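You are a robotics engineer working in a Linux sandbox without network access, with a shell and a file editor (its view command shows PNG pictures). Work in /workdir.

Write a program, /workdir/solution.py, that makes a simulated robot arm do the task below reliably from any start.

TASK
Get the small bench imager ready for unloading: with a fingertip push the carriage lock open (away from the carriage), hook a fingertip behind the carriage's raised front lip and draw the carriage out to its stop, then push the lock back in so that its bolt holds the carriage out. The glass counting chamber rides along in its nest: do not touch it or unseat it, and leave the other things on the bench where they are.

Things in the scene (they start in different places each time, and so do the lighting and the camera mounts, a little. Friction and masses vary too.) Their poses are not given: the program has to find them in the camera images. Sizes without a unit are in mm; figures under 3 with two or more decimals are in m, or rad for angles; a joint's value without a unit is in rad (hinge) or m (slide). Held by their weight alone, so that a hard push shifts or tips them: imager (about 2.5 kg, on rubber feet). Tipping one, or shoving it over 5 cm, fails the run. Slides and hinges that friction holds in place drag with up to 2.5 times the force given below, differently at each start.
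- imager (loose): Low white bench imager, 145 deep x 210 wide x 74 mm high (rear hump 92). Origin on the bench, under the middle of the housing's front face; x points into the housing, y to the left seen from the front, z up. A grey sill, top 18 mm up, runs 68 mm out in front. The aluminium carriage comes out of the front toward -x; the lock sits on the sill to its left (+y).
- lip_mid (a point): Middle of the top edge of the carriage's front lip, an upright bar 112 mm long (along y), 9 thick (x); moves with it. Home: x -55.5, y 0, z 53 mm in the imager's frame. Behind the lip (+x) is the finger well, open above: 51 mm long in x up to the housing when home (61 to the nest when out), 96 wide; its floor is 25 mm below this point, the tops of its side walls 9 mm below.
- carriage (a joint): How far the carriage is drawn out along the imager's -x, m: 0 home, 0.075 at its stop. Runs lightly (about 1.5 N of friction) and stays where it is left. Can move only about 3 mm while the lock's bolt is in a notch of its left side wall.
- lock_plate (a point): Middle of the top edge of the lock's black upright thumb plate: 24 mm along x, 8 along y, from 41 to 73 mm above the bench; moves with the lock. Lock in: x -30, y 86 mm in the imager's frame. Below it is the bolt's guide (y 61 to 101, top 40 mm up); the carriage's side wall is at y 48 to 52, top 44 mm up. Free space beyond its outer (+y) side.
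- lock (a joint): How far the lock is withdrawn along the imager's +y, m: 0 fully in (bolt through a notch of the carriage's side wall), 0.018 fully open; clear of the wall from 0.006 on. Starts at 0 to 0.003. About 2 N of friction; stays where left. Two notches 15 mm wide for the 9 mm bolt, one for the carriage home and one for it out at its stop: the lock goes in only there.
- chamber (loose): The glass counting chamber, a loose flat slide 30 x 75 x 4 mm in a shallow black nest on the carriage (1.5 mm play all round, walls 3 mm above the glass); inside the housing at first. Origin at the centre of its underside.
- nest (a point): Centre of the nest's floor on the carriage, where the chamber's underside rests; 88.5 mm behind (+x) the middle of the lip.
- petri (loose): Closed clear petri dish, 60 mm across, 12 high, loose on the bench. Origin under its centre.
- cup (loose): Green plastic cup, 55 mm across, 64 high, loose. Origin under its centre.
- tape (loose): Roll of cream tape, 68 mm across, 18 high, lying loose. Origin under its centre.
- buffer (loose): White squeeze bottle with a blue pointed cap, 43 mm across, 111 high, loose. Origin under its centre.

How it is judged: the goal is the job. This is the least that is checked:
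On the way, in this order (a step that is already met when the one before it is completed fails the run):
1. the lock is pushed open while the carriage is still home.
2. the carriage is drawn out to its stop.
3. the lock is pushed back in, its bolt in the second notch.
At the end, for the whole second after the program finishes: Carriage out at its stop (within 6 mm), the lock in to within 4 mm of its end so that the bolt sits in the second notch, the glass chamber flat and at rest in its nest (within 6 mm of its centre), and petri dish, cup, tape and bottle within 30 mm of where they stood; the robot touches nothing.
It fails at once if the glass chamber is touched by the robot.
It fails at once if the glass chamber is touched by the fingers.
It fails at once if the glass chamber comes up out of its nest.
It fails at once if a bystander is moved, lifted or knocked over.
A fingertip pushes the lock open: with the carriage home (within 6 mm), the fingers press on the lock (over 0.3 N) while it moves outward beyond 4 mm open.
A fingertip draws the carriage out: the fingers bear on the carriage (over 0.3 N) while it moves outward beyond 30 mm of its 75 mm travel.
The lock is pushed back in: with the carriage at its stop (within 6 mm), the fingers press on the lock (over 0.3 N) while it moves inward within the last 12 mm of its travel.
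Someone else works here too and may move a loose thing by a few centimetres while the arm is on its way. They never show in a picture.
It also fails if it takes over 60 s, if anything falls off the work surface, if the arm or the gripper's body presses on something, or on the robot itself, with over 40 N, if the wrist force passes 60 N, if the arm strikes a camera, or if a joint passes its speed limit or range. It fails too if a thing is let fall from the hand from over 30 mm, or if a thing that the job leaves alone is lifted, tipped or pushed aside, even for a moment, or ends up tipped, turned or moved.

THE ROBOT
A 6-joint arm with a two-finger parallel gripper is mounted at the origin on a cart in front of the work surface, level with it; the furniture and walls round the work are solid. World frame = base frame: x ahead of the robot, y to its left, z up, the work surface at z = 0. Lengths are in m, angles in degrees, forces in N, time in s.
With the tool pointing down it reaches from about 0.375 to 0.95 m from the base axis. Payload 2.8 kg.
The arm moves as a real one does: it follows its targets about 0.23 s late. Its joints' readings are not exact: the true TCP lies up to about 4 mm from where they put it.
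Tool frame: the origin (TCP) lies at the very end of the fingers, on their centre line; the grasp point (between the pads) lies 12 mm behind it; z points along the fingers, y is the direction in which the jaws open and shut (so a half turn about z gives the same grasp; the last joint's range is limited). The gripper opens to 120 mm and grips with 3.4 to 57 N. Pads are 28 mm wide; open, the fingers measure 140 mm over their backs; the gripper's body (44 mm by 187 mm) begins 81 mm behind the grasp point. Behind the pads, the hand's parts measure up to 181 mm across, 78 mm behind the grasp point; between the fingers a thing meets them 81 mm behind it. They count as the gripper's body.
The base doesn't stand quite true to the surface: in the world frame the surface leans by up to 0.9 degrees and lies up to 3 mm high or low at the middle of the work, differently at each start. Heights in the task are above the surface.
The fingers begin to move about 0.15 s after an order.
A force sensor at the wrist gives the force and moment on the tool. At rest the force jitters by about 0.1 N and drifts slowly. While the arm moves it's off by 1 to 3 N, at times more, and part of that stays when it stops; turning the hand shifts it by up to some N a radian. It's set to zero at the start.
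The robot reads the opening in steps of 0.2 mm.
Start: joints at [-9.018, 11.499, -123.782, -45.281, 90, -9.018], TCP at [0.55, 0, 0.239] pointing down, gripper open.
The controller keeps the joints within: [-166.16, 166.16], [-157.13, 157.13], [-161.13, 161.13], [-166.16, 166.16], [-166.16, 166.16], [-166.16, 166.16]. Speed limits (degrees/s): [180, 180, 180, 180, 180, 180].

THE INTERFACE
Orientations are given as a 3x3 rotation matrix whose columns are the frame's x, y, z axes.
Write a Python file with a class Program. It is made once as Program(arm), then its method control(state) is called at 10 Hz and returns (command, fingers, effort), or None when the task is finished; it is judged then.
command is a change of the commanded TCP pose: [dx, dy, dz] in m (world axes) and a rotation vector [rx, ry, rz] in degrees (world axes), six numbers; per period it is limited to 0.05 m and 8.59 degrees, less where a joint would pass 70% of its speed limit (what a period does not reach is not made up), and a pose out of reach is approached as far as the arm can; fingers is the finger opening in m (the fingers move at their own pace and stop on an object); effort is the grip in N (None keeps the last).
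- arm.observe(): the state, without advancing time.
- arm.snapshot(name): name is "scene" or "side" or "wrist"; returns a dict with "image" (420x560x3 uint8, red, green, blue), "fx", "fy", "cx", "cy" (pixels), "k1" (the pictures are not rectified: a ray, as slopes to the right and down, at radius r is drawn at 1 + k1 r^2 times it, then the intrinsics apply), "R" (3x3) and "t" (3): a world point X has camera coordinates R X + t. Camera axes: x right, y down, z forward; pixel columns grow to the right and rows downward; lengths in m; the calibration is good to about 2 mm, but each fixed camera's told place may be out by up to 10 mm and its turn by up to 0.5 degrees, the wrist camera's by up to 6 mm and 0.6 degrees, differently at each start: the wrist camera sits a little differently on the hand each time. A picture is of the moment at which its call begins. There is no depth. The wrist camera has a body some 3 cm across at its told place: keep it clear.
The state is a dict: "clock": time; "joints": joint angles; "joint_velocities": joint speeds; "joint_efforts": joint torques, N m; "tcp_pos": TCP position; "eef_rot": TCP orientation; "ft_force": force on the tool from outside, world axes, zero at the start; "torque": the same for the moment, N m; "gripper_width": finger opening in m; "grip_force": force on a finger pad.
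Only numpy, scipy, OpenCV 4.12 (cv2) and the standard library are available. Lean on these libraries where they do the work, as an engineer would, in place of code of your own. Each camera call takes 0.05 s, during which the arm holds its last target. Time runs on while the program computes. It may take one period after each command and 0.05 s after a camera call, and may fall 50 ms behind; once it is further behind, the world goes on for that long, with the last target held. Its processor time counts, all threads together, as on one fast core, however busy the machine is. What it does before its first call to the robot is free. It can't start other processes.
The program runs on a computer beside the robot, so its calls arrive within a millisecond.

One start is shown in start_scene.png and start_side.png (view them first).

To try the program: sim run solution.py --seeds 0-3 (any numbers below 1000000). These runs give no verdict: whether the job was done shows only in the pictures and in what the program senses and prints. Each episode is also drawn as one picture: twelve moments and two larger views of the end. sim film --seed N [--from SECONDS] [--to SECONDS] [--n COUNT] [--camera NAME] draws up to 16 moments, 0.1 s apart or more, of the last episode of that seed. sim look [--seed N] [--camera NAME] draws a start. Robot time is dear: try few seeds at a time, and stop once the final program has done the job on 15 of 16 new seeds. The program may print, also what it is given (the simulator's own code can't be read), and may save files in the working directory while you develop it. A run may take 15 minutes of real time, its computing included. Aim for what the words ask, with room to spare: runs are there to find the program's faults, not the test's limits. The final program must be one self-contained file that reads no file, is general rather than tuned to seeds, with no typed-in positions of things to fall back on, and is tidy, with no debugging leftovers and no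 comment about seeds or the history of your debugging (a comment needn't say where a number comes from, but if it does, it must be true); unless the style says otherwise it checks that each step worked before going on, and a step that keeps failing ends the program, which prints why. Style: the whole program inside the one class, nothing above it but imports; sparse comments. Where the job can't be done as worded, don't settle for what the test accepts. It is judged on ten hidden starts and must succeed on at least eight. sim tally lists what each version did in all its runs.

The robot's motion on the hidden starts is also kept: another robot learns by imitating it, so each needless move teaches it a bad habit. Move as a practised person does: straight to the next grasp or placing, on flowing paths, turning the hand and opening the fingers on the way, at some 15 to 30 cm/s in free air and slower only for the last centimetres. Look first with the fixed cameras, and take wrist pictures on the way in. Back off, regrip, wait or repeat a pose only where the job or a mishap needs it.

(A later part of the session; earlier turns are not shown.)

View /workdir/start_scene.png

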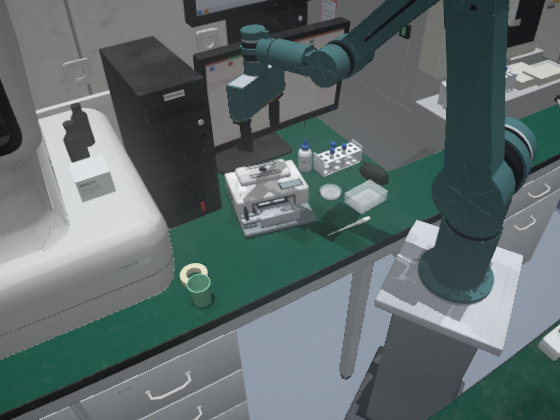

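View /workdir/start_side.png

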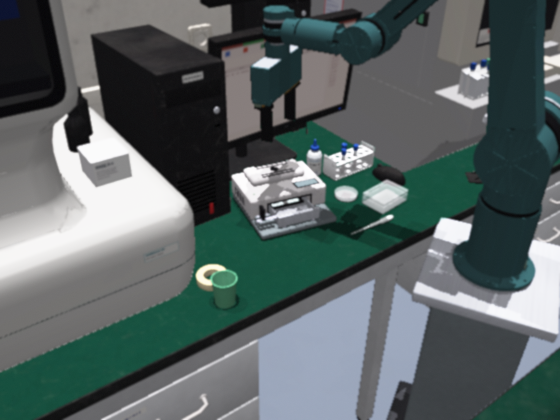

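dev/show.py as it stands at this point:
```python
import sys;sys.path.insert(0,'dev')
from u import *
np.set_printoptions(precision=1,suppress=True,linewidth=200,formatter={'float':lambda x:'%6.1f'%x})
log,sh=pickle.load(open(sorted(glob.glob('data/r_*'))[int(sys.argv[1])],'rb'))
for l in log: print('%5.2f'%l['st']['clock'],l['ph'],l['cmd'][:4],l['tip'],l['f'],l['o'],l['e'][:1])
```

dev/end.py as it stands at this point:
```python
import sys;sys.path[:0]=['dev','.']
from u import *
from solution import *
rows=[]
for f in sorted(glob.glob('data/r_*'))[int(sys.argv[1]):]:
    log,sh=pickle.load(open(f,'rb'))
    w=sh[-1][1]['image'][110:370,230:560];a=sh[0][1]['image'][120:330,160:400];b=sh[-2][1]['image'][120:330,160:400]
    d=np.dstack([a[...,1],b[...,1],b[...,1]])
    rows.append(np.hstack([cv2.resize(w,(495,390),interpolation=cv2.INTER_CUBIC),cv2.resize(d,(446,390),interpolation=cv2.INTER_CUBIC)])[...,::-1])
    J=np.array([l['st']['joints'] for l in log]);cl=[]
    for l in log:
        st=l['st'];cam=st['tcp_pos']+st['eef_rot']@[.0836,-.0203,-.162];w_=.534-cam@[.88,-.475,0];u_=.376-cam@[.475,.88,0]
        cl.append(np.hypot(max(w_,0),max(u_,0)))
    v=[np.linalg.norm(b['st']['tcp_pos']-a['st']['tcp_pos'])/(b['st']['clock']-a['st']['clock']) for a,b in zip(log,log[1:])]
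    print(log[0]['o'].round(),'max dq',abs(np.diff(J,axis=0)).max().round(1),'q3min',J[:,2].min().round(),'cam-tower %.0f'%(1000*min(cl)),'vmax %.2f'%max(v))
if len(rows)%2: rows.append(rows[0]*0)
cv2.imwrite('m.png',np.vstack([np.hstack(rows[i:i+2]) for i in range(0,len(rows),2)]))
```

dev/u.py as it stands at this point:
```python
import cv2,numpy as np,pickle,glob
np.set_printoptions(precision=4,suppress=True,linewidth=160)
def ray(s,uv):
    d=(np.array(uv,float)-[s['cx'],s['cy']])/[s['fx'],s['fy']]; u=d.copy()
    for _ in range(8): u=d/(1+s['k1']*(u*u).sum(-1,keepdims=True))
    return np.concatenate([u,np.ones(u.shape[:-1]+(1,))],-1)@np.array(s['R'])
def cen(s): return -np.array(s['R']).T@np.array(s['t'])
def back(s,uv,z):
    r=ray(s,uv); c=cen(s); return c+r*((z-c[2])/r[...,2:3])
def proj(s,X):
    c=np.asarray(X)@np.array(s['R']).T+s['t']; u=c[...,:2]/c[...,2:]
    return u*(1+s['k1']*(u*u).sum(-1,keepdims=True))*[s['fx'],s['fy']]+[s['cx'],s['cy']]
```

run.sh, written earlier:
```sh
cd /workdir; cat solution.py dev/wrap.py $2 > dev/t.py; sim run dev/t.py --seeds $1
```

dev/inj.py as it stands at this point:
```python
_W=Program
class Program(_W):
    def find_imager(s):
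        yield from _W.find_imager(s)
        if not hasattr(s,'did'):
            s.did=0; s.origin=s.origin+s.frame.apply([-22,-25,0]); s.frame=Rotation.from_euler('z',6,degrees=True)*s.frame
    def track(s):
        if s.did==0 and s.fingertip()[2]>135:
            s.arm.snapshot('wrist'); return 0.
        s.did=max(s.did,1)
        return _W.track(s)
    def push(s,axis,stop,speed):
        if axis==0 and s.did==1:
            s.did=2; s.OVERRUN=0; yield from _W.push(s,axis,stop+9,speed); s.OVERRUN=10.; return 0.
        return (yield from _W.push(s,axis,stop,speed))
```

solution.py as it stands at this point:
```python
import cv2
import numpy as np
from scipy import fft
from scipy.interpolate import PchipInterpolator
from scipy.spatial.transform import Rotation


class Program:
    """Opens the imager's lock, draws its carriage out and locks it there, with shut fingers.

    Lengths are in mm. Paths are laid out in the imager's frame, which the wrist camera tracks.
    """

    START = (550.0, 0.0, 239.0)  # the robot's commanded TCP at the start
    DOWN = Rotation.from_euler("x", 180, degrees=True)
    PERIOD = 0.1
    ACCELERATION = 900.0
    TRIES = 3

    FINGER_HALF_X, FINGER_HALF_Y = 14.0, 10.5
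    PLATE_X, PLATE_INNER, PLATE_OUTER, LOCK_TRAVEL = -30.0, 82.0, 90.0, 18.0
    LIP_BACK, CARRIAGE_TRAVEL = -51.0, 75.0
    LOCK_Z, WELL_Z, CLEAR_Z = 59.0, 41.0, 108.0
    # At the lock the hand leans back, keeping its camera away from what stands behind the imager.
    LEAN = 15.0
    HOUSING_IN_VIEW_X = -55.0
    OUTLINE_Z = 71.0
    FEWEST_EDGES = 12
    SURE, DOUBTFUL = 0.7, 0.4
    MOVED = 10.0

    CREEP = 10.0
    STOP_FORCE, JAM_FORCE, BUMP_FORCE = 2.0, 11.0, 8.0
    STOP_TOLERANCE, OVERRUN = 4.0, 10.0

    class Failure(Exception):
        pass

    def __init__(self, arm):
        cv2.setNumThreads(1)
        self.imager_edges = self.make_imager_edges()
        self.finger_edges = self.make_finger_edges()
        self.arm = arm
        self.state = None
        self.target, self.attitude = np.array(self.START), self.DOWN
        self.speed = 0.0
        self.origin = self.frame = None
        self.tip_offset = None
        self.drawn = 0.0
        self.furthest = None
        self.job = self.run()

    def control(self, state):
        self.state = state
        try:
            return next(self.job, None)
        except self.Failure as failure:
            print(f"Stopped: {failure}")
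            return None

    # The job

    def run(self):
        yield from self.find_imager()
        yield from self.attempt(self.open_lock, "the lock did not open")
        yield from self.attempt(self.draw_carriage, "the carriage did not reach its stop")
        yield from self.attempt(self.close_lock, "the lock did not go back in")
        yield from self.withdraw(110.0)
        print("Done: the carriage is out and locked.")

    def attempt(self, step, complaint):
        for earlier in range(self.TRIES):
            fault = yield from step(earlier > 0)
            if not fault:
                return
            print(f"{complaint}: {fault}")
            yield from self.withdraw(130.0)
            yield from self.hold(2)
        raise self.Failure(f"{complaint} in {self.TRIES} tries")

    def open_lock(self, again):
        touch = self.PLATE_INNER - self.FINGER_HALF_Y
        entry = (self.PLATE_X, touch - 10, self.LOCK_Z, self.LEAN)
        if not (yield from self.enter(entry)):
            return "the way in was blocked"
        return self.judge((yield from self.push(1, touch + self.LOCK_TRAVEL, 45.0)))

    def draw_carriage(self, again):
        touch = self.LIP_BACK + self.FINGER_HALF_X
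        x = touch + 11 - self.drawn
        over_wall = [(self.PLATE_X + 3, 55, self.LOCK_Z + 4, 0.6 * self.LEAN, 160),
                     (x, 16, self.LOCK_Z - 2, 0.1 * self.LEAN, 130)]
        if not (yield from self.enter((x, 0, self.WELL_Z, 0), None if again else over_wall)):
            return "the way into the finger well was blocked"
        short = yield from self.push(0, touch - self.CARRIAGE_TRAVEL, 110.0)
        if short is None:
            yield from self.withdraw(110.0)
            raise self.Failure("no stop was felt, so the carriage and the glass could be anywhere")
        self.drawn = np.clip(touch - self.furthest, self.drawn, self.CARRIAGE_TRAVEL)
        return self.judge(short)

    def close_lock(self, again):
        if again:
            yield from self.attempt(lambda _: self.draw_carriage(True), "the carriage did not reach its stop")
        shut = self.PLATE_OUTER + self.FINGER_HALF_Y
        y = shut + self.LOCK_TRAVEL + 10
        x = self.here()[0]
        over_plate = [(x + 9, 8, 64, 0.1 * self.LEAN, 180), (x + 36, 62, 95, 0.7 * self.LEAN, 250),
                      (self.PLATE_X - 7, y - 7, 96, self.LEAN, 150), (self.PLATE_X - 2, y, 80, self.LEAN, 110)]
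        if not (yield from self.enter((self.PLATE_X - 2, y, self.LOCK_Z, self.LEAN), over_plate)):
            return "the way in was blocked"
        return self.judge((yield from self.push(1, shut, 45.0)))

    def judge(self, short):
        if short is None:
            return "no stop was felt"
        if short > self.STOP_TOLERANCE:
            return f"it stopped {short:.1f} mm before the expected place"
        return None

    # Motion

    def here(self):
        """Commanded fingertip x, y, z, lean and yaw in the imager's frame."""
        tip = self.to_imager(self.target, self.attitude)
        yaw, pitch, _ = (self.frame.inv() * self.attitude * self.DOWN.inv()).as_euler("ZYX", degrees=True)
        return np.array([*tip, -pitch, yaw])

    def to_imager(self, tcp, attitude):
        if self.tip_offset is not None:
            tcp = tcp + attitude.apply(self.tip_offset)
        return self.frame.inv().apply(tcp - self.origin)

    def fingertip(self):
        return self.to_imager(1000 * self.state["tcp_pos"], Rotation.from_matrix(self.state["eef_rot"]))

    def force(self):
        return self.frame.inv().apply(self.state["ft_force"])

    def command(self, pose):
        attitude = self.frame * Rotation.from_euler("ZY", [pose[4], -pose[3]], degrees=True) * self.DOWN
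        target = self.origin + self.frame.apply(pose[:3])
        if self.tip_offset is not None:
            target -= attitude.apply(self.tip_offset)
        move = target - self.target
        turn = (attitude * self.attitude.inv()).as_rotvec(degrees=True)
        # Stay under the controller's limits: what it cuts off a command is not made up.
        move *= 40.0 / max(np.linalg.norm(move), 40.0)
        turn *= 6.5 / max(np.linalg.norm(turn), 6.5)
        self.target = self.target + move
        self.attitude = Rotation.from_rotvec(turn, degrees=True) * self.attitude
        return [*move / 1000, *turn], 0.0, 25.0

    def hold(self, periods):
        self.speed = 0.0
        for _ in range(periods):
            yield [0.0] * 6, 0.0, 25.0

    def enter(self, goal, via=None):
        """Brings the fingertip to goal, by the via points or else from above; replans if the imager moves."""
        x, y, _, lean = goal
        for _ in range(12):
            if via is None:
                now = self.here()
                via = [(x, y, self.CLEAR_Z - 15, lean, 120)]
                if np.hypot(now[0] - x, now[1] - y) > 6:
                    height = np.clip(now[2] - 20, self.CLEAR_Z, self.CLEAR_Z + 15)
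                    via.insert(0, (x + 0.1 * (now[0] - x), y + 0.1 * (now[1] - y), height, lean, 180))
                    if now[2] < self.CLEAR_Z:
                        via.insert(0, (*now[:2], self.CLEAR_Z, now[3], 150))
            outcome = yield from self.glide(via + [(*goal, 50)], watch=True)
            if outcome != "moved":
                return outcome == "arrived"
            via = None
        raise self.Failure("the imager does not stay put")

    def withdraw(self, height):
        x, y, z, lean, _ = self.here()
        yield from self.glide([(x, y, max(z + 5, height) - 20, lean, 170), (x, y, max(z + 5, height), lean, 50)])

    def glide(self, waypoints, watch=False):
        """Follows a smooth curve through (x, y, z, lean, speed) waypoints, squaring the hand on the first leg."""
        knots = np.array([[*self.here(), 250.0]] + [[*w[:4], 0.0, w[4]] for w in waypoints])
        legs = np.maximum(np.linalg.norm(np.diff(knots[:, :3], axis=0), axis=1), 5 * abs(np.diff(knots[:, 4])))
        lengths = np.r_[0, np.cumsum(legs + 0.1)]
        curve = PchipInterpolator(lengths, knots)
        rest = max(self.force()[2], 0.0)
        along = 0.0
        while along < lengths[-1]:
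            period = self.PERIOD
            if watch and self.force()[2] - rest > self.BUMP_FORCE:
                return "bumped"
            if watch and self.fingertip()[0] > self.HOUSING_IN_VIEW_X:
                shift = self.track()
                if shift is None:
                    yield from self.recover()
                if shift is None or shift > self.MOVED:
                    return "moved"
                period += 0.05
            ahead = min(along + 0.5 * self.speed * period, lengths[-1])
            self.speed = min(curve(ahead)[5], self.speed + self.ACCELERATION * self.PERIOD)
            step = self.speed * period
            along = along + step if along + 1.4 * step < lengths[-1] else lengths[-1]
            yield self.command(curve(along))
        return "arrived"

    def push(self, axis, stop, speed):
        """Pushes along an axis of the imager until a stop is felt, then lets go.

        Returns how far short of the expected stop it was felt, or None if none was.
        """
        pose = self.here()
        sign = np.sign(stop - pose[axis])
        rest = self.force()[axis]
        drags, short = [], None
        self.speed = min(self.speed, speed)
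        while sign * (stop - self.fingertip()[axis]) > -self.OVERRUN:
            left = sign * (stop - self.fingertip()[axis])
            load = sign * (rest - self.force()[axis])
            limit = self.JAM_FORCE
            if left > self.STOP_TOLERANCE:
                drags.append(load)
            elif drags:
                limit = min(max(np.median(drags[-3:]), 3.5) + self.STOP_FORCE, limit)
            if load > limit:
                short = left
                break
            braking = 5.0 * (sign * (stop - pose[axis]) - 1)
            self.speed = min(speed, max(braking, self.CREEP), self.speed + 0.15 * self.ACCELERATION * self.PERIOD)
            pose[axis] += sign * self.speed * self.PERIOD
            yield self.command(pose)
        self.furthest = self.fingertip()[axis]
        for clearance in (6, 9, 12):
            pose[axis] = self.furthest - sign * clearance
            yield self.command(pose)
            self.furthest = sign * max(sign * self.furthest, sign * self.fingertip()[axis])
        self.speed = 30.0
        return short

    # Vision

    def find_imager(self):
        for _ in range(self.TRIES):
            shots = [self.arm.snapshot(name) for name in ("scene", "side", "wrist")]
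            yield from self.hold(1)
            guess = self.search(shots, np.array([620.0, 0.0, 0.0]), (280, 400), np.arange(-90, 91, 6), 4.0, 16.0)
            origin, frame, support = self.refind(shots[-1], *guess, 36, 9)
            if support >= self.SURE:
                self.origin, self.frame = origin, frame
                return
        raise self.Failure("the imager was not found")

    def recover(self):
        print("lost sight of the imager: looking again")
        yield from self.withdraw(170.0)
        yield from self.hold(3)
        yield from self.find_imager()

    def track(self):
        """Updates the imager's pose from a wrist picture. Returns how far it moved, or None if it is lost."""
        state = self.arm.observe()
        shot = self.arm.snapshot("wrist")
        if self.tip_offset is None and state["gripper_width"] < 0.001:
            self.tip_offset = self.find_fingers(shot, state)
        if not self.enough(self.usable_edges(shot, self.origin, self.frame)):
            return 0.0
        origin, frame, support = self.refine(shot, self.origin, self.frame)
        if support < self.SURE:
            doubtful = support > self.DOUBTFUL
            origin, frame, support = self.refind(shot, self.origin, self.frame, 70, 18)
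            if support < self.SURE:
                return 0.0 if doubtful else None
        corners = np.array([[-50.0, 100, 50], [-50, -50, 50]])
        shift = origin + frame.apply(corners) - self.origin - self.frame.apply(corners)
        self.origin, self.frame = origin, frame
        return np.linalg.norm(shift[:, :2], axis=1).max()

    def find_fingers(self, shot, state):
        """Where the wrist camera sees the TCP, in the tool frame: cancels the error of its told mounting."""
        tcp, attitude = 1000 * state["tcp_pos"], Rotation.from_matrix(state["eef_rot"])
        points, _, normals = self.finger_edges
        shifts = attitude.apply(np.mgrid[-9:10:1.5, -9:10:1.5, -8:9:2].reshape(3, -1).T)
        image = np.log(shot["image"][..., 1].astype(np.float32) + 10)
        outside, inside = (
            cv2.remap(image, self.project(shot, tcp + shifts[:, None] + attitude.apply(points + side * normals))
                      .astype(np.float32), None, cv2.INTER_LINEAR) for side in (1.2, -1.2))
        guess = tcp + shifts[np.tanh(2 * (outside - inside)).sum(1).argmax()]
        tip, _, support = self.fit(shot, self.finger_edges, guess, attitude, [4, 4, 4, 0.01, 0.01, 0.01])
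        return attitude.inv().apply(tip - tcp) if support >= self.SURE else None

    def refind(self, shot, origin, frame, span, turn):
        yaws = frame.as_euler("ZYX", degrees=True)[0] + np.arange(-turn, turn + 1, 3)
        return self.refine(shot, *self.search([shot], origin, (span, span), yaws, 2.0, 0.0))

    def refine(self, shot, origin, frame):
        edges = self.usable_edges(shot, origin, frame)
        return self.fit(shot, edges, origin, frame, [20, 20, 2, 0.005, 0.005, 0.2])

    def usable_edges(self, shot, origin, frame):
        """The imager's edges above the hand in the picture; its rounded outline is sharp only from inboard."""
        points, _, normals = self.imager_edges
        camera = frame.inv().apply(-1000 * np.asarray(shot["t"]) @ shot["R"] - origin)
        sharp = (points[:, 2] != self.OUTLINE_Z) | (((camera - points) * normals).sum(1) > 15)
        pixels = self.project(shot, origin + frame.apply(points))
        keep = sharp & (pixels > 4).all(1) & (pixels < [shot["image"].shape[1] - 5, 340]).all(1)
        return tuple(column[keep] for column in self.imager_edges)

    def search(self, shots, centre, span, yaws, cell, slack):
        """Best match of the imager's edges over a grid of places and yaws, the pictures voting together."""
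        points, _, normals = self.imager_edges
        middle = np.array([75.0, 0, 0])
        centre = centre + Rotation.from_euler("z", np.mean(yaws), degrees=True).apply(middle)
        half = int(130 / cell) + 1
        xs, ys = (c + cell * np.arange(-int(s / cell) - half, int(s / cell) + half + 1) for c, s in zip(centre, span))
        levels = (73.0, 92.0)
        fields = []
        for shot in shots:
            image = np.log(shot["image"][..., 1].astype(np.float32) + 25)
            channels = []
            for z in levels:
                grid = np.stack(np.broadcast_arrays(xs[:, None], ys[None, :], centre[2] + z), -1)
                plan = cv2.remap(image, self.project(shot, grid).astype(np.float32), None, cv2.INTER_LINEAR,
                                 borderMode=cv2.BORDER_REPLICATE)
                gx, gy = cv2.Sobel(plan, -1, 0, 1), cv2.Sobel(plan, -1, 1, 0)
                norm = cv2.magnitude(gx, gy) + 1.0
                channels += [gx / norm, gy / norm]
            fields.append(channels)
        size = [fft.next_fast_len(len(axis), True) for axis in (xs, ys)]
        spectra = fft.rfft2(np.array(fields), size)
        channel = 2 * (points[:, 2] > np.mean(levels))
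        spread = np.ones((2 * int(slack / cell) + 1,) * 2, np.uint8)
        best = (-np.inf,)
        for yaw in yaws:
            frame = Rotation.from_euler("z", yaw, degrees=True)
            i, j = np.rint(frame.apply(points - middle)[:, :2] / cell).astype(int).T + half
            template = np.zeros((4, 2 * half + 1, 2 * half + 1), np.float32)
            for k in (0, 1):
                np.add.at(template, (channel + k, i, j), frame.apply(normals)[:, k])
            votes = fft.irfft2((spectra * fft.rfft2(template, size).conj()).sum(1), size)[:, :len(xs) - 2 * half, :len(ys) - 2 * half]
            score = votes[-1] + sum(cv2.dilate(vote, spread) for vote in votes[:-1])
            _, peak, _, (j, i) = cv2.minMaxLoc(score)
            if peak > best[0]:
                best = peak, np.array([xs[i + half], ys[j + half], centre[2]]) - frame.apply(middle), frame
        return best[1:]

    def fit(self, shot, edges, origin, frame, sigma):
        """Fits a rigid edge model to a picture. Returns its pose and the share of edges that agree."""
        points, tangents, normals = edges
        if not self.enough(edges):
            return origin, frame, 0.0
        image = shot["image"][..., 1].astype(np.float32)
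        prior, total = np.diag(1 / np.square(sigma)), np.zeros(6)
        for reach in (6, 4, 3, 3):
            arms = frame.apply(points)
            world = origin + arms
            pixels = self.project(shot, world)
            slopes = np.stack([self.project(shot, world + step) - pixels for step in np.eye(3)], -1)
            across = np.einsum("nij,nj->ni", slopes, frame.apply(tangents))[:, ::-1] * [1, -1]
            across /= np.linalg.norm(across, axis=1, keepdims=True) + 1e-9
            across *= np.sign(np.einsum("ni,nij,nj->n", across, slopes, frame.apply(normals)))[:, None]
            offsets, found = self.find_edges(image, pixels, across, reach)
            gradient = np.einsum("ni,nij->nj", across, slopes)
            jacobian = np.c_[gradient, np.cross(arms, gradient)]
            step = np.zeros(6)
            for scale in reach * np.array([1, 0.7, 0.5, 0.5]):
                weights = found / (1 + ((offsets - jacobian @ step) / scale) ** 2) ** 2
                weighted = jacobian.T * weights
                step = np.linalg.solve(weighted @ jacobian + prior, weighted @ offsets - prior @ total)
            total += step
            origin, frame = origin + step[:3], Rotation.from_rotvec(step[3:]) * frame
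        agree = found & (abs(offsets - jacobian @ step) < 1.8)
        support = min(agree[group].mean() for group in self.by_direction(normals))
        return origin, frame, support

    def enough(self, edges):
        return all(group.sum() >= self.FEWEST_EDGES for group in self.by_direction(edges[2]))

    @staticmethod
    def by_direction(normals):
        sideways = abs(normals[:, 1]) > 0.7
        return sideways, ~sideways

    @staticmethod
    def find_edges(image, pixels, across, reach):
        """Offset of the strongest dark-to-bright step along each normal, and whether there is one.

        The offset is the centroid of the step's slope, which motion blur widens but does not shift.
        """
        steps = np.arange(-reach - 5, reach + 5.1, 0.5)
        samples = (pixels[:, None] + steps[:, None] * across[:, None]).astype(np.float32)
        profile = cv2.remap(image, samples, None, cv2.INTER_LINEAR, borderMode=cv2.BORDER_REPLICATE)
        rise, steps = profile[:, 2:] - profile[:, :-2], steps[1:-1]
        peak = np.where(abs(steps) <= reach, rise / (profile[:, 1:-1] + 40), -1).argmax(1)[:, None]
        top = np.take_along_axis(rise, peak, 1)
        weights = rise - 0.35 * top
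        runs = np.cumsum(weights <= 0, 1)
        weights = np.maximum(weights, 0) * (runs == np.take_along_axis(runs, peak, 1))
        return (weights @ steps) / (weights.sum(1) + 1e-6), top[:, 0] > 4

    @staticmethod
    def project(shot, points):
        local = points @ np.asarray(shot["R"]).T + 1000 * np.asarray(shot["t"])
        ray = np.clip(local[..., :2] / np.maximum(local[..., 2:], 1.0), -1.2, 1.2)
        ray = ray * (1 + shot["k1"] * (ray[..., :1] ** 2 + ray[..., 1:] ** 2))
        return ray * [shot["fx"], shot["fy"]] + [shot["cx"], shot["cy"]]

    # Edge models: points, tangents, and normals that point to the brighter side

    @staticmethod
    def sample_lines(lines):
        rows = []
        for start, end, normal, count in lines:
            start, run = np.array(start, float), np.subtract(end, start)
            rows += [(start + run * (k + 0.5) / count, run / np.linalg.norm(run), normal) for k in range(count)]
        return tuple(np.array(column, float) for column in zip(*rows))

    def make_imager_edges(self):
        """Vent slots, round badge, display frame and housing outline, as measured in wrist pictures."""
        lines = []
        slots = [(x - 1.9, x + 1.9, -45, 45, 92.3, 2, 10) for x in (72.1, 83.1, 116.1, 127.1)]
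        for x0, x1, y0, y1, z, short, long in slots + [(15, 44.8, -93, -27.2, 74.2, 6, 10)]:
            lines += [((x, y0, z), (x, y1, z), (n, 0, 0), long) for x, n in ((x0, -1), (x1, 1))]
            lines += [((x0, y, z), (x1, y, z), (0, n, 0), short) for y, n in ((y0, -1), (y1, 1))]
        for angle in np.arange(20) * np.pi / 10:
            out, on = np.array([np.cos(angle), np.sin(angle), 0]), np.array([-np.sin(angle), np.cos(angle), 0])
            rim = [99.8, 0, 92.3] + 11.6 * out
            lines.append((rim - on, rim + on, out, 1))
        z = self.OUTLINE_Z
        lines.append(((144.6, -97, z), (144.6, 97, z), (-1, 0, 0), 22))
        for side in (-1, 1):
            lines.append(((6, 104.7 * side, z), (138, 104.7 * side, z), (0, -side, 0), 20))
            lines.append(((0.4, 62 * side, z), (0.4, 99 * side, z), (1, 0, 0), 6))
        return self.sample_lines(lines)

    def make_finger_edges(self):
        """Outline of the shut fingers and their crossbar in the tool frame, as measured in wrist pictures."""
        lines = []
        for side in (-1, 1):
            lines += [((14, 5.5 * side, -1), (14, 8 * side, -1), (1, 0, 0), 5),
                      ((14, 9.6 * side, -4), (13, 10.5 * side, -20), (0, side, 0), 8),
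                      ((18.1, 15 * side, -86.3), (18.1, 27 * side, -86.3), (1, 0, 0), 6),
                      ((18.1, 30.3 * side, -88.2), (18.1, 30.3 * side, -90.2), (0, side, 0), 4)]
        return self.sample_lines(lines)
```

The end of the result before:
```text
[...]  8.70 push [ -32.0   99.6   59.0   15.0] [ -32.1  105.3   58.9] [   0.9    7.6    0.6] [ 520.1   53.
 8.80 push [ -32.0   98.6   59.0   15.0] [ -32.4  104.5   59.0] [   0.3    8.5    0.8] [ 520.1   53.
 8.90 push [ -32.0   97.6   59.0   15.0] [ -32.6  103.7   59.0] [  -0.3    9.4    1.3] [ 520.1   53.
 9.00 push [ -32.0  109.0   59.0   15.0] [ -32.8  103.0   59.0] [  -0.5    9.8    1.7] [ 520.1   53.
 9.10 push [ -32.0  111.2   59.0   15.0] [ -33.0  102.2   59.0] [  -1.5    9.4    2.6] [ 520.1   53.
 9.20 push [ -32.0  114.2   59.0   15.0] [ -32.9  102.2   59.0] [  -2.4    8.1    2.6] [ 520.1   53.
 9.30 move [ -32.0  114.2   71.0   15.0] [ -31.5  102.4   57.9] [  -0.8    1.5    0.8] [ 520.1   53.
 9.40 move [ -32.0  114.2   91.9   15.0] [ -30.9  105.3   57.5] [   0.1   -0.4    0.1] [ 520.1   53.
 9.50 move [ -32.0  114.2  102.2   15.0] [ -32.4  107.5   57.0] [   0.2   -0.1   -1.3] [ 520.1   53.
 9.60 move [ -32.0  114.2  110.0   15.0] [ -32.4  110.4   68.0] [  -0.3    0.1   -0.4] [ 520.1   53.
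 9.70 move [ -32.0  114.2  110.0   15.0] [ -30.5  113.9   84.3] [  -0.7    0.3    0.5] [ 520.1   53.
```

```bash
cd /workdir; python3 - <<'E'
s=open('solution.py').read()
def rep(a,b):
    global s
    assert s.count(a)==1,a
    s=s.replace(a,b)
a=s.index('        """Pushes along an axis');b=s.index("            braking = ")
s=s[:a]+'''        """Pushes along an axis of the imager until a stop is felt, then lets go.

        Returns how far short of the expected stop it ended, or None if the finger bore on nothing.
        """
        pose = self.here()
        sign = np.sign(stop - pose[axis])
        rest = self.force()[axis]
        drags = []
        self.speed = min(self.speed, speed)
        while True:
            left = sign * (stop - self.fingertip()[axis])
            load = sign * (rest - self.force()[axis])
            limit = max(np.median(drags), self.LEAST_DRAG) + self.STOP_FORCE if drags else self.JAM_FORCE
            # The imager itself slides under a small side load, so never push far past the stop.
            if load > min(limit, self.JAM_FORCE) or left < -self.STOP_TOLERANCE:
                break
            if left < self.SURELY_TOUCHING:
                drags.append(load)
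'''+s[b:]
rep("        return short\n","        return left if load > self.TOUCH_FORCE else None\n")
rep("    STOP_FORCE, JAM_FORCE, BUMP_FORCE = 2.0, 11.0, 8.0\n    STOP_TOLERANCE, OVERRUN = 4.0, 10.0\n",
"    TOUCH_FORCE, LEAST_DRAG, STOP_FORCE, JAM_FORCE, BUMP_FORCE = 1.0, 3.5, 2.0, 10.0, 8.0\n    SURELY_TOUCHING = 13.0\n    STOP_TOLERANCE = 3.0\n")
rep("FINGER_HALF_X, FINGER_HALF_Y = 14.0, 10.5","FINGER_HALF_X, FINGER_HALF_Y = 14.0, 10.0")
rep('return "no stop was felt"','return "the finger met no resistance"')
rep('"no stop was felt, so the carriage and the glass could be anywhere"','"the finger lost the lip; going in again blind could touch the glass"')
open('solution.py','w').write(s)
s=open('dev/inj.py').read()
s=s.replace("s.OVERRUN=0;","s.STOP_TOLERANCE=0;").replace("s.OVERRUN=10.;","s.STOP_TOLERANCE=3.;")
open('dev/inj.py','w').write(s)
E
bash dev/run.sh 27 dev/inj.py; python3 dev/show.py -1 | cut -c1-90 | tail -n +72; python3 dev/end.py -1
```

View /workdir/m.png

```text
seed 27: ran (18.8 s)
  peaks (forces smoothed over 0.04 s; joint_speed as a share of its limit): {'wrist_N': 10.21, 'joint_speed': 0.5}
  printed:
    track 42.86324045506093 at 1.45 [-36.  32. 109.]
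    push short -0.7
    push short -0.0
    push short 6.8
    the lock did not go back in: it stopped 6.8 mm before the expected place
    push short -0.5
    push short 0.3
    Done: the carriage is out and locked.
    sup 100 F100 7 97 100 100 100 100 100 100 100 100 100 100 100 100 100 100 100 100 100 100 100 100 100 100 100 100
    t 17.2 tipoff [1.3 2.8 4. ] o0 [468.  15.  -1.] [-23.   -0.4   0.5] o1 [496.  25.   0.] [-28.7  -0.7   0.5]
seed 27 drawn, picture: /workdir/pics/film_18_27.png
1 run
 8.55 move [ -32.0  128.0   59.0   15.0] [ -28.1  121.2   88.9] [  -0.1   -0.3   -0.9] [ 4
 8.70 push [ -32.0  123.5   59.0   15.0] [ -26.3  125.2   76.0] [  -0.1   -0.4   -0.1] [ 4
 8.80 push [ -32.0  119.0   59.0   15.0] [ -25.9  126.2   70.2] [   0.3    0.2    0.2] [ 4
 8.90 push [ -32.0  114.5   59.0   15.0] [ -26.3  125.8   66.2] [  -0.3   -0.2   -0.4] [ 4
 9.00 push [ -32.0  110.0   59.0   15.0] [ -25.1  126.2   66.2] [  -0.5    0.3   -0.1] [ 4
 9.10 push [ -32.0  105.5   59.0   15.0] [ -24.3  122.0   65.9] [  -0.7    0.1    0.1] [ 4
 9.20 push [ -32.0  103.3   59.0   15.0] [ -24.9  118.2   65.5] [   1.4    5.1   -1.5] [ 4
 9.30 push [ -32.0  102.1   59.0   15.0] [ -24.9  112.6   65.3] [  -0.2    3.9    1.4] [ 4
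 9.40 push [ -32.0  101.1   59.0   15.0] [ -24.9  108.0   65.1] [  -0.6    3.6    3.8] [ 4
 9.50 push [ -32.0  112.8   59.0   15.0] [ -25.0  106.8   65.3] [   1.7    9.2    1.4] [ 4
 9.60 push [ -32.0  114.8   59.0   15.0] [ -25.4  105.8   65.2] [  -0.1    9.5    2.7] [ 4
 9.70 push [ -32.0  117.7   59.0   15.0] [ -25.4  105.7   65.2] [  -0.2    8.9    2.8] [ 4
 9.80 move [ -32.0  117.7   71.0   15.0] [ -25.4  105.9   64.2] [  -0.0    1.8    2.4] [ 4
 9.90 move [ -32.0  117.7   92.0   15.0] [ -26.1  107.7   62.1] [   0.1   -0.3   -0.2] [ 4
10.00 move [ -32.0  117.7  110.9   15.0] [ -27.7  110.1   62.0] [  -0.2   -0.3   -1.9] [ 4
10.10 move [ -32.0  117.7  122.7   15.0] [ -26.2  113.6   73.9] [  -0.2    0.3   -0.9] [ 4
10.20 move [ -32.0  117.7  130.0   15.0] [ -23.3  116.6   91.9] [   0.1    0.7    0.2] [ 4
10.30 move [ -32.0  117.7  130.0   15.0] [ -22.7  117.3  108.6] [  -0.1    0.3    0.1] [ 4
10.40 move [ -32.0  117.7  130.0   15.0] [ -22.7  117.5  121.5] [  -0.2    0.2    0.6] [ 4
10.50 move [ -39.9  102.6  129.7   12.0] [ -22.7  118.2  129.1] [   0.0    0.2    0.2] [ 4
10.65 move [ -54.1   75.1  127.7    7.0] [ -24.5  117.5  132.4] [   0.2    0.3    0.2] [ 4
10.80 move [ -70.2   44.2  122.0    2.3] [ -31.0  110.7  133.3] [   0.5    0.6    0.3] [ 4
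10.95 move [ -82.2   21.1  114.3    0.2] [ -40.4   90.6  133.1] [  -0.5    0.4    0.5] [ 4
11.10 move [ -91.6    3.1  101.4   -0.0] [ -53.7   63.0  130.2] [  -1.2    0.1    0.7] [ 4
11.25 move [ -93.1   -0.0   90.4   -0.0] [ -66.8   37.0  124.3] [  -0.8   -0.1    0.1] [ 4
11.35 move [ -93.1    0.0   81.1   -0.0] [ -75.4   21.6  117.4] [  -0.3   -0.6   -0.9] [ 4
11.45 move [ -93.1    0.0   72.9   -0.0] [ -80.4   10.7  110.4] [  -0.1   -0.4    0.3] [ 4
11.55 move [ -93.1   -0.0   65.5   -0.0] [ -84.2    4.4  100.3] [  -0.6   -0.8    0.1] [ 4
11.65 move [ -93.1   -0.0   58.8   -0.0] [ -85.6    1.8   91.0] [  -0.2   -0.7    0.4] [ 4
11.75 move [ -93.1    0.0   52.5   -0.0] [ -86.1    0.8   82.6] [  -0.2   -0.0    0.3] [ 4
11.85 move [ -93.1    0.0   46.6   -0.0] [ -86.3    0.3   74.9] [  -0.0    0.1    0.3] [ 4
11.95 move [ -93.1   -0.0   41.0   -0.0] [ -87.1   -0.1   67.7] [  -0.2    0.1    0.1] [ 4
12.05 push [ -99.6   -0.0   41.0   -0.0] [ -87.9   -0.5   61.0] [   0.0    0.6    0.3] [ 4
12.15 push [-105.3   -0.0   41.0   -0.0] [ -89.0   -1.3   54.0] [  -0.3    0.0    0.3] [ 4
12.25 push [-108.1   -0.0   41.0   -0.0] [ -89.7   -1.5   49.2] [  -0.5   -0.3    0.0] [ 4
12.35 push [-109.6   -0.0   41.0   -0.0] [ -89.0   -1.1   48.1] [   0.8    0.2    0.5] [ 4
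12.45 push [-110.6   -0.0   41.0   -0.0] [ -94.2   -1.8   46.8] [  -0.2    0.2    0.1] [ 4
12.55 push [-111.6   -0.0   41.0   -0.0] [ -98.3   -1.6   46.3] [   0.3   -0.1    0.2] [ 4
12.65 push [-112.6   -0.0   41.0   -0.0] [-101.0   -1.2   46.1] [   0.2   -0.2   -0.2] [ 4
12.75 push [-113.6   -0.0   41.0   -0.0] [-102.9   -1.0   46.0] [  -0.0    0.2    0.0] [ 4
12.85 push [-114.6   -0.0   41.0   -0.0] [-104.0   -0.9   46.0] [   1.5    0.1   -0.7] [ 4
12.95 push [-115.6   -0.0   41.0   -0.0] [-104.6   -1.0   46.1] [   3.0    0.3   -2.0] [ 4
13.05 push [-116.6   -0.0   41.0   -0.0] [-106.0   -1.0   46.0] [   2.8    0.1   -1.5] [ 4
13.15 push [-117.6    0.0   41.0   -0.0] [-107.4   -0.9   46.0] [   3.0   -0.4   -0.8] [ 4
13.25 push [-118.6    0.0   41.0   -0.0] [-108.6   -0.9   46.0] [   2.6    0.0    0.1] [ 4
13.35 push [-119.6    0.0   41.0   -0.0] [-109.6   -0.9   46.0] [   2.8   -0.2    0.2] [ 4
13.45 push [-120.6    0.0   41.0   -0.0] [-110.7   -0.9   45.9] [   2.1   -0.5    1.0] [ 4
13.55 push [-121.6    0.0   41.0   -0.0] [-111.7   -0.9   45.9] [   2.5   -0.7    1.1] [ 4
13.65 push [-122.6    0.0   41.0   -0.0] [-112.4   -0.9   46.0] [   3.8   -0.5    0.2] [ 4
13.75 push [-106.5   -0.0   41.0   -0.0] [-112.5   -1.0   46.1] [   6.9    0.5   -2.9] [ 4
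13.85 push [-103.5   -0.0   41.0   -0.0] [-112.5   -1.0   46.2] [   9.5    0.5   -4.5] [ 4
13.95 push [-100.5   -0.0   41.0   -0.0] [-112.5   -0.9   46.0] [   5.7   -1.1    2.5] [ 4
14.05 move [ -96.5    2.9   52.8    0.6] [-111.9   -1.0   42.6] [  -0.6   -0.5   -1.1] [ 4
14.15 move [ -89.7   10.3   67.1    1.9] [-105.2   -0.6   43.2] [   0.0   -0.5    0.2] [ 4
14.25 move [ -82.5   22.7   78.9    4.3] [ -99.6    0.4   47.0] [   0.0   -0.6   -0.4] [ 4
14.35 move [ -73.9   41.3   89.7    7.6] [ -92.3    2.8   56.5] [   0.0   -0.6    0.4] [ 4
14.45 move [ -63.9   63.3   95.0   10.6] [ -84.5    8.7   68.2] [  -0.3   -0.8    0.7] [ 4
14.55 move [ -53.1   87.3   95.6   12.9] [ -76.5   20.3   79.8] [   0.1   -1.0    0.9] [ 4
14.65 move [ -44.1  107.5   95.9   14.4] [ -69.8   35.9   87.3] [  -0.1   -0.8   -0.4] [ 4
14.75 move [ -37.7  119.8   96.0   15.0] [ -58.7   57.0   96.5] [   0.5    0.1    3.3] [ 4
14.85 move [ -32.0  128.0   81.1   15.0] [ -49.4   78.0   99.2] [  -1.1   -0.0   -0.2] [ 4
15.00 move [ -32.0  128.0   68.4   15.0] [ -36.2  105.1  103.2] [  -0.1    0.5    0.7] [ 4
15.15 move [ -32.0  128.0   59.0   15.0] [ -29.0  118.9   95.6] [  -0.4   -0.3    0.5] [ 4
15.30 push [ -32.0  123.5   59.0   15.0] [ -27.2  123.6   80.7] [  -0.1    0.5    0.4] [ 4
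15.40 push [ -32.0  119.0   59.0   15.0] [ -26.3  125.4   73.4] [   0.5    0.2    0.6] [ 4
15.50 push [ -32.0  114.5   59.0   15.0] [ -26.6  124.9   67.2] [  -0.0   -0.5   -0.2] [ 4
15.60 push [ -32.0  110.0   59.0   15.0] [ -26.1  125.3   65.9] [  -0.2    0.1   -0.1] [ 4
15.70 push [ -32.0  105.5   59.0   15.0] [ -24.4  122.6   66.3] [   0.7    0.2    0.3] [ 4
15.80 push [ -32.0  103.2   59.0   15.0] [ -24.8  116.6   65.1] [  -0.2   -0.2    0.4] [ 4
15.90 push [ -32.0  102.1   59.0   15.0] [ -24.9  111.2   64.6] [  -0.3    0.2    0.1] [ 4
16.00 push [ -32.0  101.1   59.0   15.0] [ -25.1  106.8   64.2] [  -0.1   -0.1    0.3] [ 4
16.10 push [ -32.0  100.1   59.0   15.0] [ -25.2  105.3   64.4] [   1.1    3.4   -1.4] [ 4
16.20 push [ -32.0   99.1   59.0   15.0] [ -25.2  103.1   64.3] [   1.0    3.5   -1.2] [ 4
16.30 push [ -32.0   98.1   59.0   15.0] [ -25.2  101.5   64.3] [   1.2    3.7   -0.6] [ 4
16.40 push [ -32.0   97.1   59.0   15.0] [ -25.3  100.4   64.3] [   1.4    4.6   -0.2] [ 4
16.50 push [ -32.0  106.3   59.0   15.0] [ -25.3  100.3   64.4] [   2.1    7.1   -1.7] [ 4
16.60 push [ -32.0  108.6   59.0   15.0] [ -25.6   99.6   64.4] [   1.1    7.4   -0.5] [ 4
16.70 push [ -32.0  111.6   59.0   15.0] [ -25.6   99.6   64.4] [   1.1    7.1   -0.6] [ 4
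16.80 move [ -32.0  111.6   71.0   15.0] [ -25.5   99.8   64.0] [  -0.0    1.8    2.3] [ 4
16.90 move [ -32.0  111.6   91.9   15.0] [ -26.5  101.6   61.9] [  -0.4   -0.1   -0.1] [ 4
17.00 move [ -32.0  111.6  102.2   15.0] [ -27.8  104.2   62.2] [  -0.3   -0.3   -1.7] [ 4
17.10 move [ -32.0  111.6  110.0   15.0] [ -26.2  107.6   74.2] [  -0.3   -0.6   -0.3] [ 4
17.20 move [ -32.0  111.6  110.0   15.0] [ -23.1  110.7   90.2] [   0.5    0.2    0.7] [ 4
[468.  15.  -1.] max dq 12.1 q3min -152.0 cam-tower 57 vmax 0.26
```

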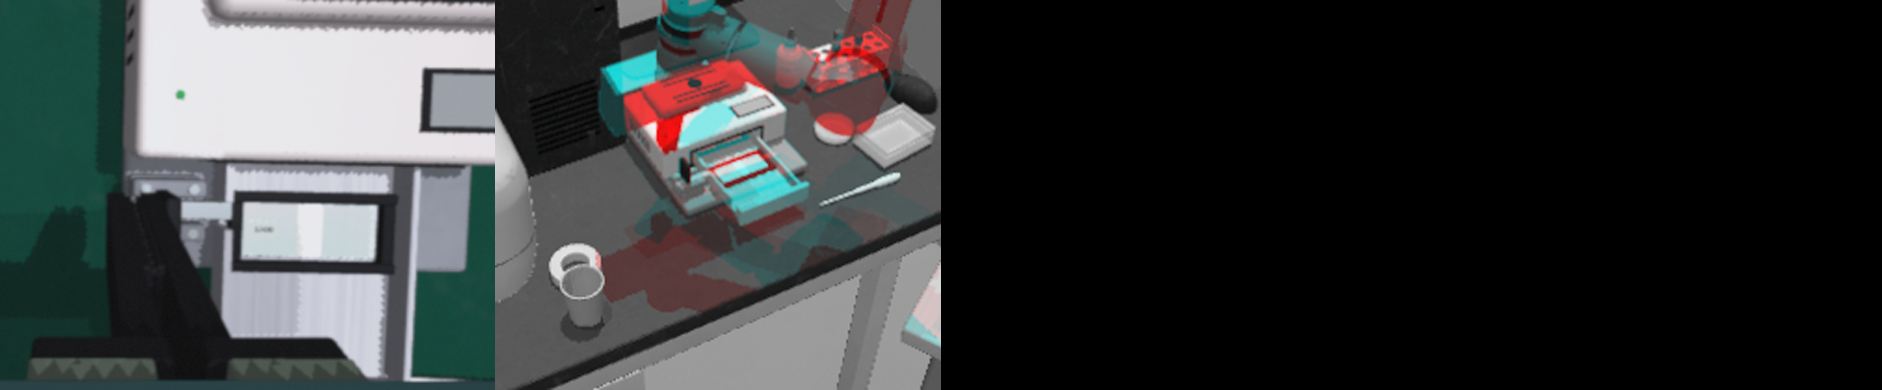

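```bash
cd /workdir; python3 - <<'E'
import sys;sys.path.insert(0,'dev')
from u import *
np.set_printoptions(precision=1,suppress=True,linewidth=200,formatter={'float':lambda x:'%6.1f'%x})
log,sh=pickle.load(open(sorted(glob.glob('data/r_*'))[-1],'rb'))
T=np.array([550.,0,239])
for l in log[:34]:
    c=np.array(l['r'][0]);T=T+c[:3]*1000
    print('%.2f'%l['st']['clock'],c[:3]*1000,c[3:],T,T-1000*l['st']['tcp_pos'],l['st']['joints'])
E
```

```text
0.25 [  -8.9    8.5   -8.0] [   0.2   -2.3   -3.5] [ 541.1    8.5  231.0] [  -7.3    8.2   -3.8] [  -9.0   11.8 -123.8  -45.0   90.0   -9.0]
0.40 [ -16.5   15.7  -17.3] [  -0.4   -3.6   -5.4] [ 524.6   24.2  213.7] [ -23.7   23.8  -21.1] [  -9.0   11.8 -123.8  -45.0   90.0   -9.0]
0.55 [ -19.3   18.5  -25.6] [  -0.7   -3.5   -5.4] [ 505.3   42.6  188.0] [ -43.4   40.8  -46.3] [  -8.9   11.8 -125.2  -48.2   90.1   -6.9]
0.70 [ -15.3   14.7  -25.8] [  -1.0   -3.5   -5.4] [ 490.1   57.3  162.2] [ -48.4   44.6  -62.8] [  -7.9   11.9 -129.9  -55.9   90.1   -2.0]
0.85 [ -11.9   11.5  -24.8] [  -0.7   -1.9   -3.1] [ 478.2   68.8  137.4] [ -45.7   40.3  -67.3] [  -6.2   14.2 -135.4  -66.7   89.6    4.3]
1.00 [  -9.4    9.1  -23.2] [  -0.1   -0.2   -0.4] [ 468.8   77.9  114.2] [ -41.6   35.0  -67.8] [  -4.0   18.6 -140.1  -78.7   88.2   11.0]
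1.15 [  -5.4    5.3  -20.0] [  -0.0   -0.0    0.0] [ 463.4   83.2   94.2] [ -34.7   27.5  -63.8] [  -1.8   24.6 -143.6  -90.4   86.5   16.7]
1.30 [   0.1    0.1  -15.2] [   0.0    0.0    0.0] [ 463.5   83.3   79.0] [ -23.7   16.9  -55.4] [  -0.1   30.8 -145.6  -99.6   85.4   20.3]
1.45 [  -0.3   -0.1   31.8] [   0.1   -0.1   -5.9] [ 463.2   83.2  110.8] [ -16.3    9.1   -2.3] [   1.1   36.4 -146.4 -106.4   84.9   22.0]
1.65 [  18.2    7.3    0.8] [  -0.1   -0.0   -0.1] [ 481.4   90.5  111.6] [   7.5   12.7   21.2] [   1.7   41.9 -146.5 -111.8   84.6   22.9]
1.80 [  17.4    6.8  -10.9] [   0.0   -0.0    0.0] [ 498.8   97.3  100.7] [  25.2   18.8    0.4] [   2.2   39.6 -146.7 -109.7   83.8   26.3]
1.95 [   0.3    0.1  -14.3] [   0.0   -0.0    0.0] [ 499.1   97.4   86.5] [  20.4   15.1  -23.6] [   2.9   36.7 -145.9 -105.5   83.2   29.0]
2.10 [   0.1    0.1  -11.2] [   0.0    0.1   -0.0] [ 499.2   97.5   75.3] [   3.9    9.3  -36.3] [   3.7   36.6 -143.3 -103.1   82.9   30.4]
2.25 [   0.1    0.1   -8.8] [  -0.1   -0.0   -0.0] [ 499.3   97.6   66.5] [  -1.4    6.0  -32.1] [   4.1   38.8 -141.8 -103.0   82.7   30.9]
2.40 [   0.1    0.0   -3.7] [  -0.0   -0.0   -0.0] [ 499.4   97.6   62.7] [  -3.1    4.8  -23.6] [   4.2   41.4 -141.0 -104.8   82.7   31.1]
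2.55 [   2.2    3.9    0.0] [   0.0    0.0    0.0] [ 501.6  101.5   62.8] [  -2.0    8.2  -13.9] [   4.3   43.5 -140.6 -106.6   82.6   31.2]
2.65 [   2.2    3.9    0.0] [   0.0   -0.0    0.0] [ 503.8  105.5   62.8] [  -0.2   12.0   -9.4] [   4.3   44.5 -140.3 -107.5   82.6   31.2]
2.75 [   2.2    3.9    0.0] [   0.0   -0.0    0.0] [ 506.0  109.4   62.8] [   1.3   14.7   -6.3] [   4.5   45.2 -140.1 -107.8   82.5   31.4]
2.85 [   2.2    3.9    0.0] [   0.0   -0.0    0.0] [ 508.1  113.3   62.9] [   1.2   15.8   -6.0] [   4.8   45.4 -139.7 -107.8   82.4   31.7]
2.95 [   2.2    3.9    0.0] [   0.0   -0.0    0.0] [ 510.3  117.3   62.9] [   0.1   16.2   -7.3] [   5.2   45.4 -139.3 -107.7   82.3   32.1]
3.05 [   1.1    2.0    0.0] [   0.0   -0.0    0.0] [ 511.4  119.2   63.0] [   0.2   15.6   -5.9] [   5.6   45.4 -138.8 -107.0   82.0   32.5]
3.15 [   0.5    1.0    0.0] [   0.0   -0.0    0.0] [ 512.0  120.2   63.0] [  -1.2   13.1   -5.1] [   6.0   45.4 -138.4 -106.4   81.9   33.0]
3.25 [   0.5    0.9    0.0] [   0.0   -0.0    0.0] [ 512.5  121.1   63.0] [  -2.2   10.4   -4.2] [   6.4   45.4 -137.9 -105.8   81.9   33.3]
3.35 [   0.5    0.9    0.0] [   0.0   -0.0    0.0] [ 512.9  122.0   63.0] [  -2.6    8.7   -3.5] [   6.7   45.4 -137.6 -105.3   81.9   33.6]
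3.45 [   0.5    0.9    0.0] [   0.0   -0.0    0.0] [ 513.4  122.8   63.0] [  -2.5    7.9   -3.0] [   6.9   45.4 -137.5 -105.0   81.9   33.8]
3.55 [   0.5    0.9    0.0] [   0.0   -0.0    0.0] [ 513.9  123.7   63.0] [  -2.5    7.6   -3.1] [   7.0   45.3 -137.3 -104.8   81.9   33.9]
3.65 [   0.5    0.9    0.0] [   0.0   -0.0    0.0] [ 514.4  124.6   63.0] [  -2.5    7.5   -3.2] [   7.1   45.2 -137.2 -104.5   81.9   34.0]
3.75 [   0.5    0.9    0.0] [   0.0   -0.0    0.0] [ 514.9  125.5   63.0] [  -2.4    7.1   -3.4] [   7.2   45.2 -137.1 -104.4   81.9   34.1]
3.85 [   0.5    0.9    0.0] [   0.0   -0.0    0.0] [ 515.4  126.3   63.0] [  -2.4    6.7   -3.6] [   7.3   45.1 -137.0 -104.2   81.9   34.2]
3.95 [  -5.0   -8.9   -0.1] [   0.0   -0.0    0.0] [ 510.4  117.4   62.9] [  -7.6   -2.6   -3.7] [   7.4   45.1 -136.9 -104.1   81.8   34.3]
4.05 [  -1.4   -2.6   -0.0] [   0.0   -0.0    0.0] [ 509.0  114.9   62.9] [  -9.1   -5.2   -3.7] [   7.5   45.1 -136.9 -104.0   81.7   34.4]
4.15 [  -1.5   -2.6   -0.0] [   0.0   -0.0    0.0] [ 507.5  112.2   62.9] [ -10.5   -7.8   -3.7] [   7.5   45.1 -136.9 -104.0   81.7   34.4]
4.25 [  -6.3  -16.3    4.1] [   2.2    3.9    0.1] [ 501.2   95.9   67.0] [ -16.9  -23.9   -0.6] [   7.3   45.1 -137.1 -104.4   82.0   33.9]
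4.40 [  -9.9  -21.8   -1.7] [   2.4    4.6   -0.2] [ 491.3   74.1   65.3] [ -24.6  -40.4   -3.9] [   6.7   45.0 -137.8 -105.4   82.2   33.3]
```

```bash
cd /workdir; python3 - <<'E'
s=open('solution.py').read()
def rep(a,b):
    global s
    assert s.count(a)==1,a
    s=s.replace(a,b)
a=s.index("        # Stay under the controller's limits");b=s.index("        self.target = self.target + move")
s=s[:a]+'''        # What the controller cuts off a command is not made up, so keep the wrist joints' steps small.
        outward = move[:2] @ target[:2] / np.hypot(*target[:2])
        pitch_joint = 0.28 * np.hypot(outward, move[2]) + 2.2 * np.hypot(*turn[:2])
        last_joint = 0.15 * np.hypot(*move[:2]) + abs(turn[2])
        excess = max(1, pitch_joint / 11.5, last_joint / 11, np.linalg.norm(move) / 45, np.linalg.norm(turn) / 8)
        move, turn = move / excess, turn / excess
'''+s[b:]
rep("via = [(x, y, self.CLEAR_Z - 15, lean, 120)]","via = [(x, y, self.CLEAR_Z - 15, 0.15 * now[3] + 0.85 * lean, 120)]")
rep("via.insert(0, (x + 0.1 * (now[0] - x), y + 0.1 * (now[1] - y), height, lean, 180))",
"via.insert(0, (x + 0.1 * (now[0] - x), y + 0.1 * (now[1] - y), height,\n                                   0.4 * now[3] + 0.6 * lean, 180))")
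rep("250.0]]","220.0]]")
rep("5 * abs(np.diff","5.5 * abs(np.diff")
open('solution.py','w').write(s)
E
cat > dev/kin.py <<'E'
import sys;sys.path[:0]=['dev','.']
from u import *
from solution import *
def ik(p,R):
    z=R[:,2];w=p/1000-.2425*z;j1=np.arctan2(w[1],w[0])-np.arcsin(.0862/np.hypot(*w[:2]))
    e=np.array([np.cos(j1),np.sin(j1),0]);n=np.array([-e[1],e[0],0]);a=np.cross(z,n);a/=np.linalg.norm(a)
    q=w-.2*a;r,h=q@e,q[2]-.0918;d=np.hypot(r,h);q3=-np.arccos(np.clip((d*d-.4176**2-.3693**2)/(2*.4176*.3693),-1,1))
    q2=np.arctan2(r,h)-np.arccos(np.clip((d*d+.4176**2-.3693**2)/(2*.4176*d),-1,1));t=np.arctan2(-a[2],a@e)
    return np.degrees([j1,q2,q3,t+np.pi/2-q2+q3,np.pi/2+np.arcsin(z@n),np.arctan2(-(R[:,0]@np.cross(z,a))*-1,R[:,0]@a)])
log,_=pickle.load(open(sorted(glob.glob('data/r_*'))[-1],'rb'))
for l in log[5:100:30]: print(ik(l['st']['tcp_pos']*1000,l['st']['eef_rot']).round(1),l['st']['joints'].round(1))
class M(Program):
    def find_imager(s):
        s.origin,s.frame=s.true;yield from s.hold(1)
    def track(s):
        s.n+=1
        if s.n==s.when:
            s.origin=s.origin+s.jump;return 30.
        return 0.
    def push(s,axis,stop,speed):
        s.stop=(axis,stop,np.sign(stop-s.here()[axis]));r=yield from Program.push(s,axis,stop,speed);s.stop=None;return r
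    def command(s,pose):
        r=Program.command(s,pose);s.dev=max(s.dev,np.linalg.norm(s.here()[:3]-pose[:3]));return r
rng=np.random.default_rng(1);res=[]
import io,contextlib
for i in range(120):
    m=M(None);u,w=rng.uniform(235,345),rng.uniform(370,470);m.true=(u*np.array([.475,.88,0])+w*np.array([.88,-.475,0]),Rotation.from_euler('z',rng.uniform(-46,-16),degrees=True))
    m.n=0;m.dev=0;m.stop=None;m.when=rng.integers(2,9) if i%2 else -1;an=rng.uniform(0,7);m.jump=30*np.array([np.cos(an),np.sin(an),0])
    H=[(m.target,m.attitude)]*3;J=[ik(m.target,m.attitude.as_matrix())]
    with contextlib.redirect_stdout(io.StringIO()) as o:
      while True:
        p,A=H[-3];f=np.zeros(3)
        if m.stop:
            ax,stp,sg=m.stop;f[ax]=-sg*min(9,max(0,sg*(m.to_imager(p,A)[ax]-stp))*8);f=m.frame.apply(f)
        if m.control(dict(tcp_pos=p/1000,eef_rot=A.as_matrix(),ft_force=f)) is None:break
        H.append((m.target,m.attitude));J.append(ik(m.target,m.attitude.as_matrix()))
    J=np.array(J);D=abs(np.diff(J,axis=0));res.append([*D.max(0),J[:,2].min(),J[:,3].min(),m.dev,len(J),'Done' in o.getvalue()])
res=np.array(res)
for r in(res[::2],res[1::2]): print('max',r.max(0).round(1),'\nmed',np.median(r,0).round(1),'\nmin',r.min(0).round(1))
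E
python3 dev/kin.py
```

```text
[  -4.   -11.6 -119.7  -28.2   88.2   11. ] [  -4.    18.6 -140.1  -78.7   88.2   11. ]
[   1.6   -2.2 -129.8  -45.4   86.2   29. ] [   1.6   40.1 -138.8  -96.8   86.2   28.9]
[  -1.6  -12.6 -134.1  -33.6   89.6   26.2] [  -1.6   35.2 -147.6  -94.9   89.6   26.2]
[   1.1  -13.5 -125.1  -23.8   89.3   28.3] [   1.1   22.2 -144.   -78.5   89.3   28.3]
max [   3.6    4.1    6.3    8.     3.4   10.3 -128.   -48.8   14.3   84.     1. ] 
med [   3.     3.5    4.2    7.     2.9    9.6 -136.8  -55.6    9.3   82.     1. ] 
min [   2.4    3.2    3.     5.3    2.3    6.7 -144.2  -59.2    5.2   81.     1. ]
max [   4.9    4.1    6.8    8.6    3.3   10.4 -128.   -49.1   19.2   84.     1. ] 
med [   3.2    3.5    4.9    7.4    2.9    9.5 -137.1  -55.8   10.5   82.     1. ] 
min [   2.7    3.2    3.     5.7    1.9    6.6 -145.2  -60.3    4.9   80.     1. ]
```

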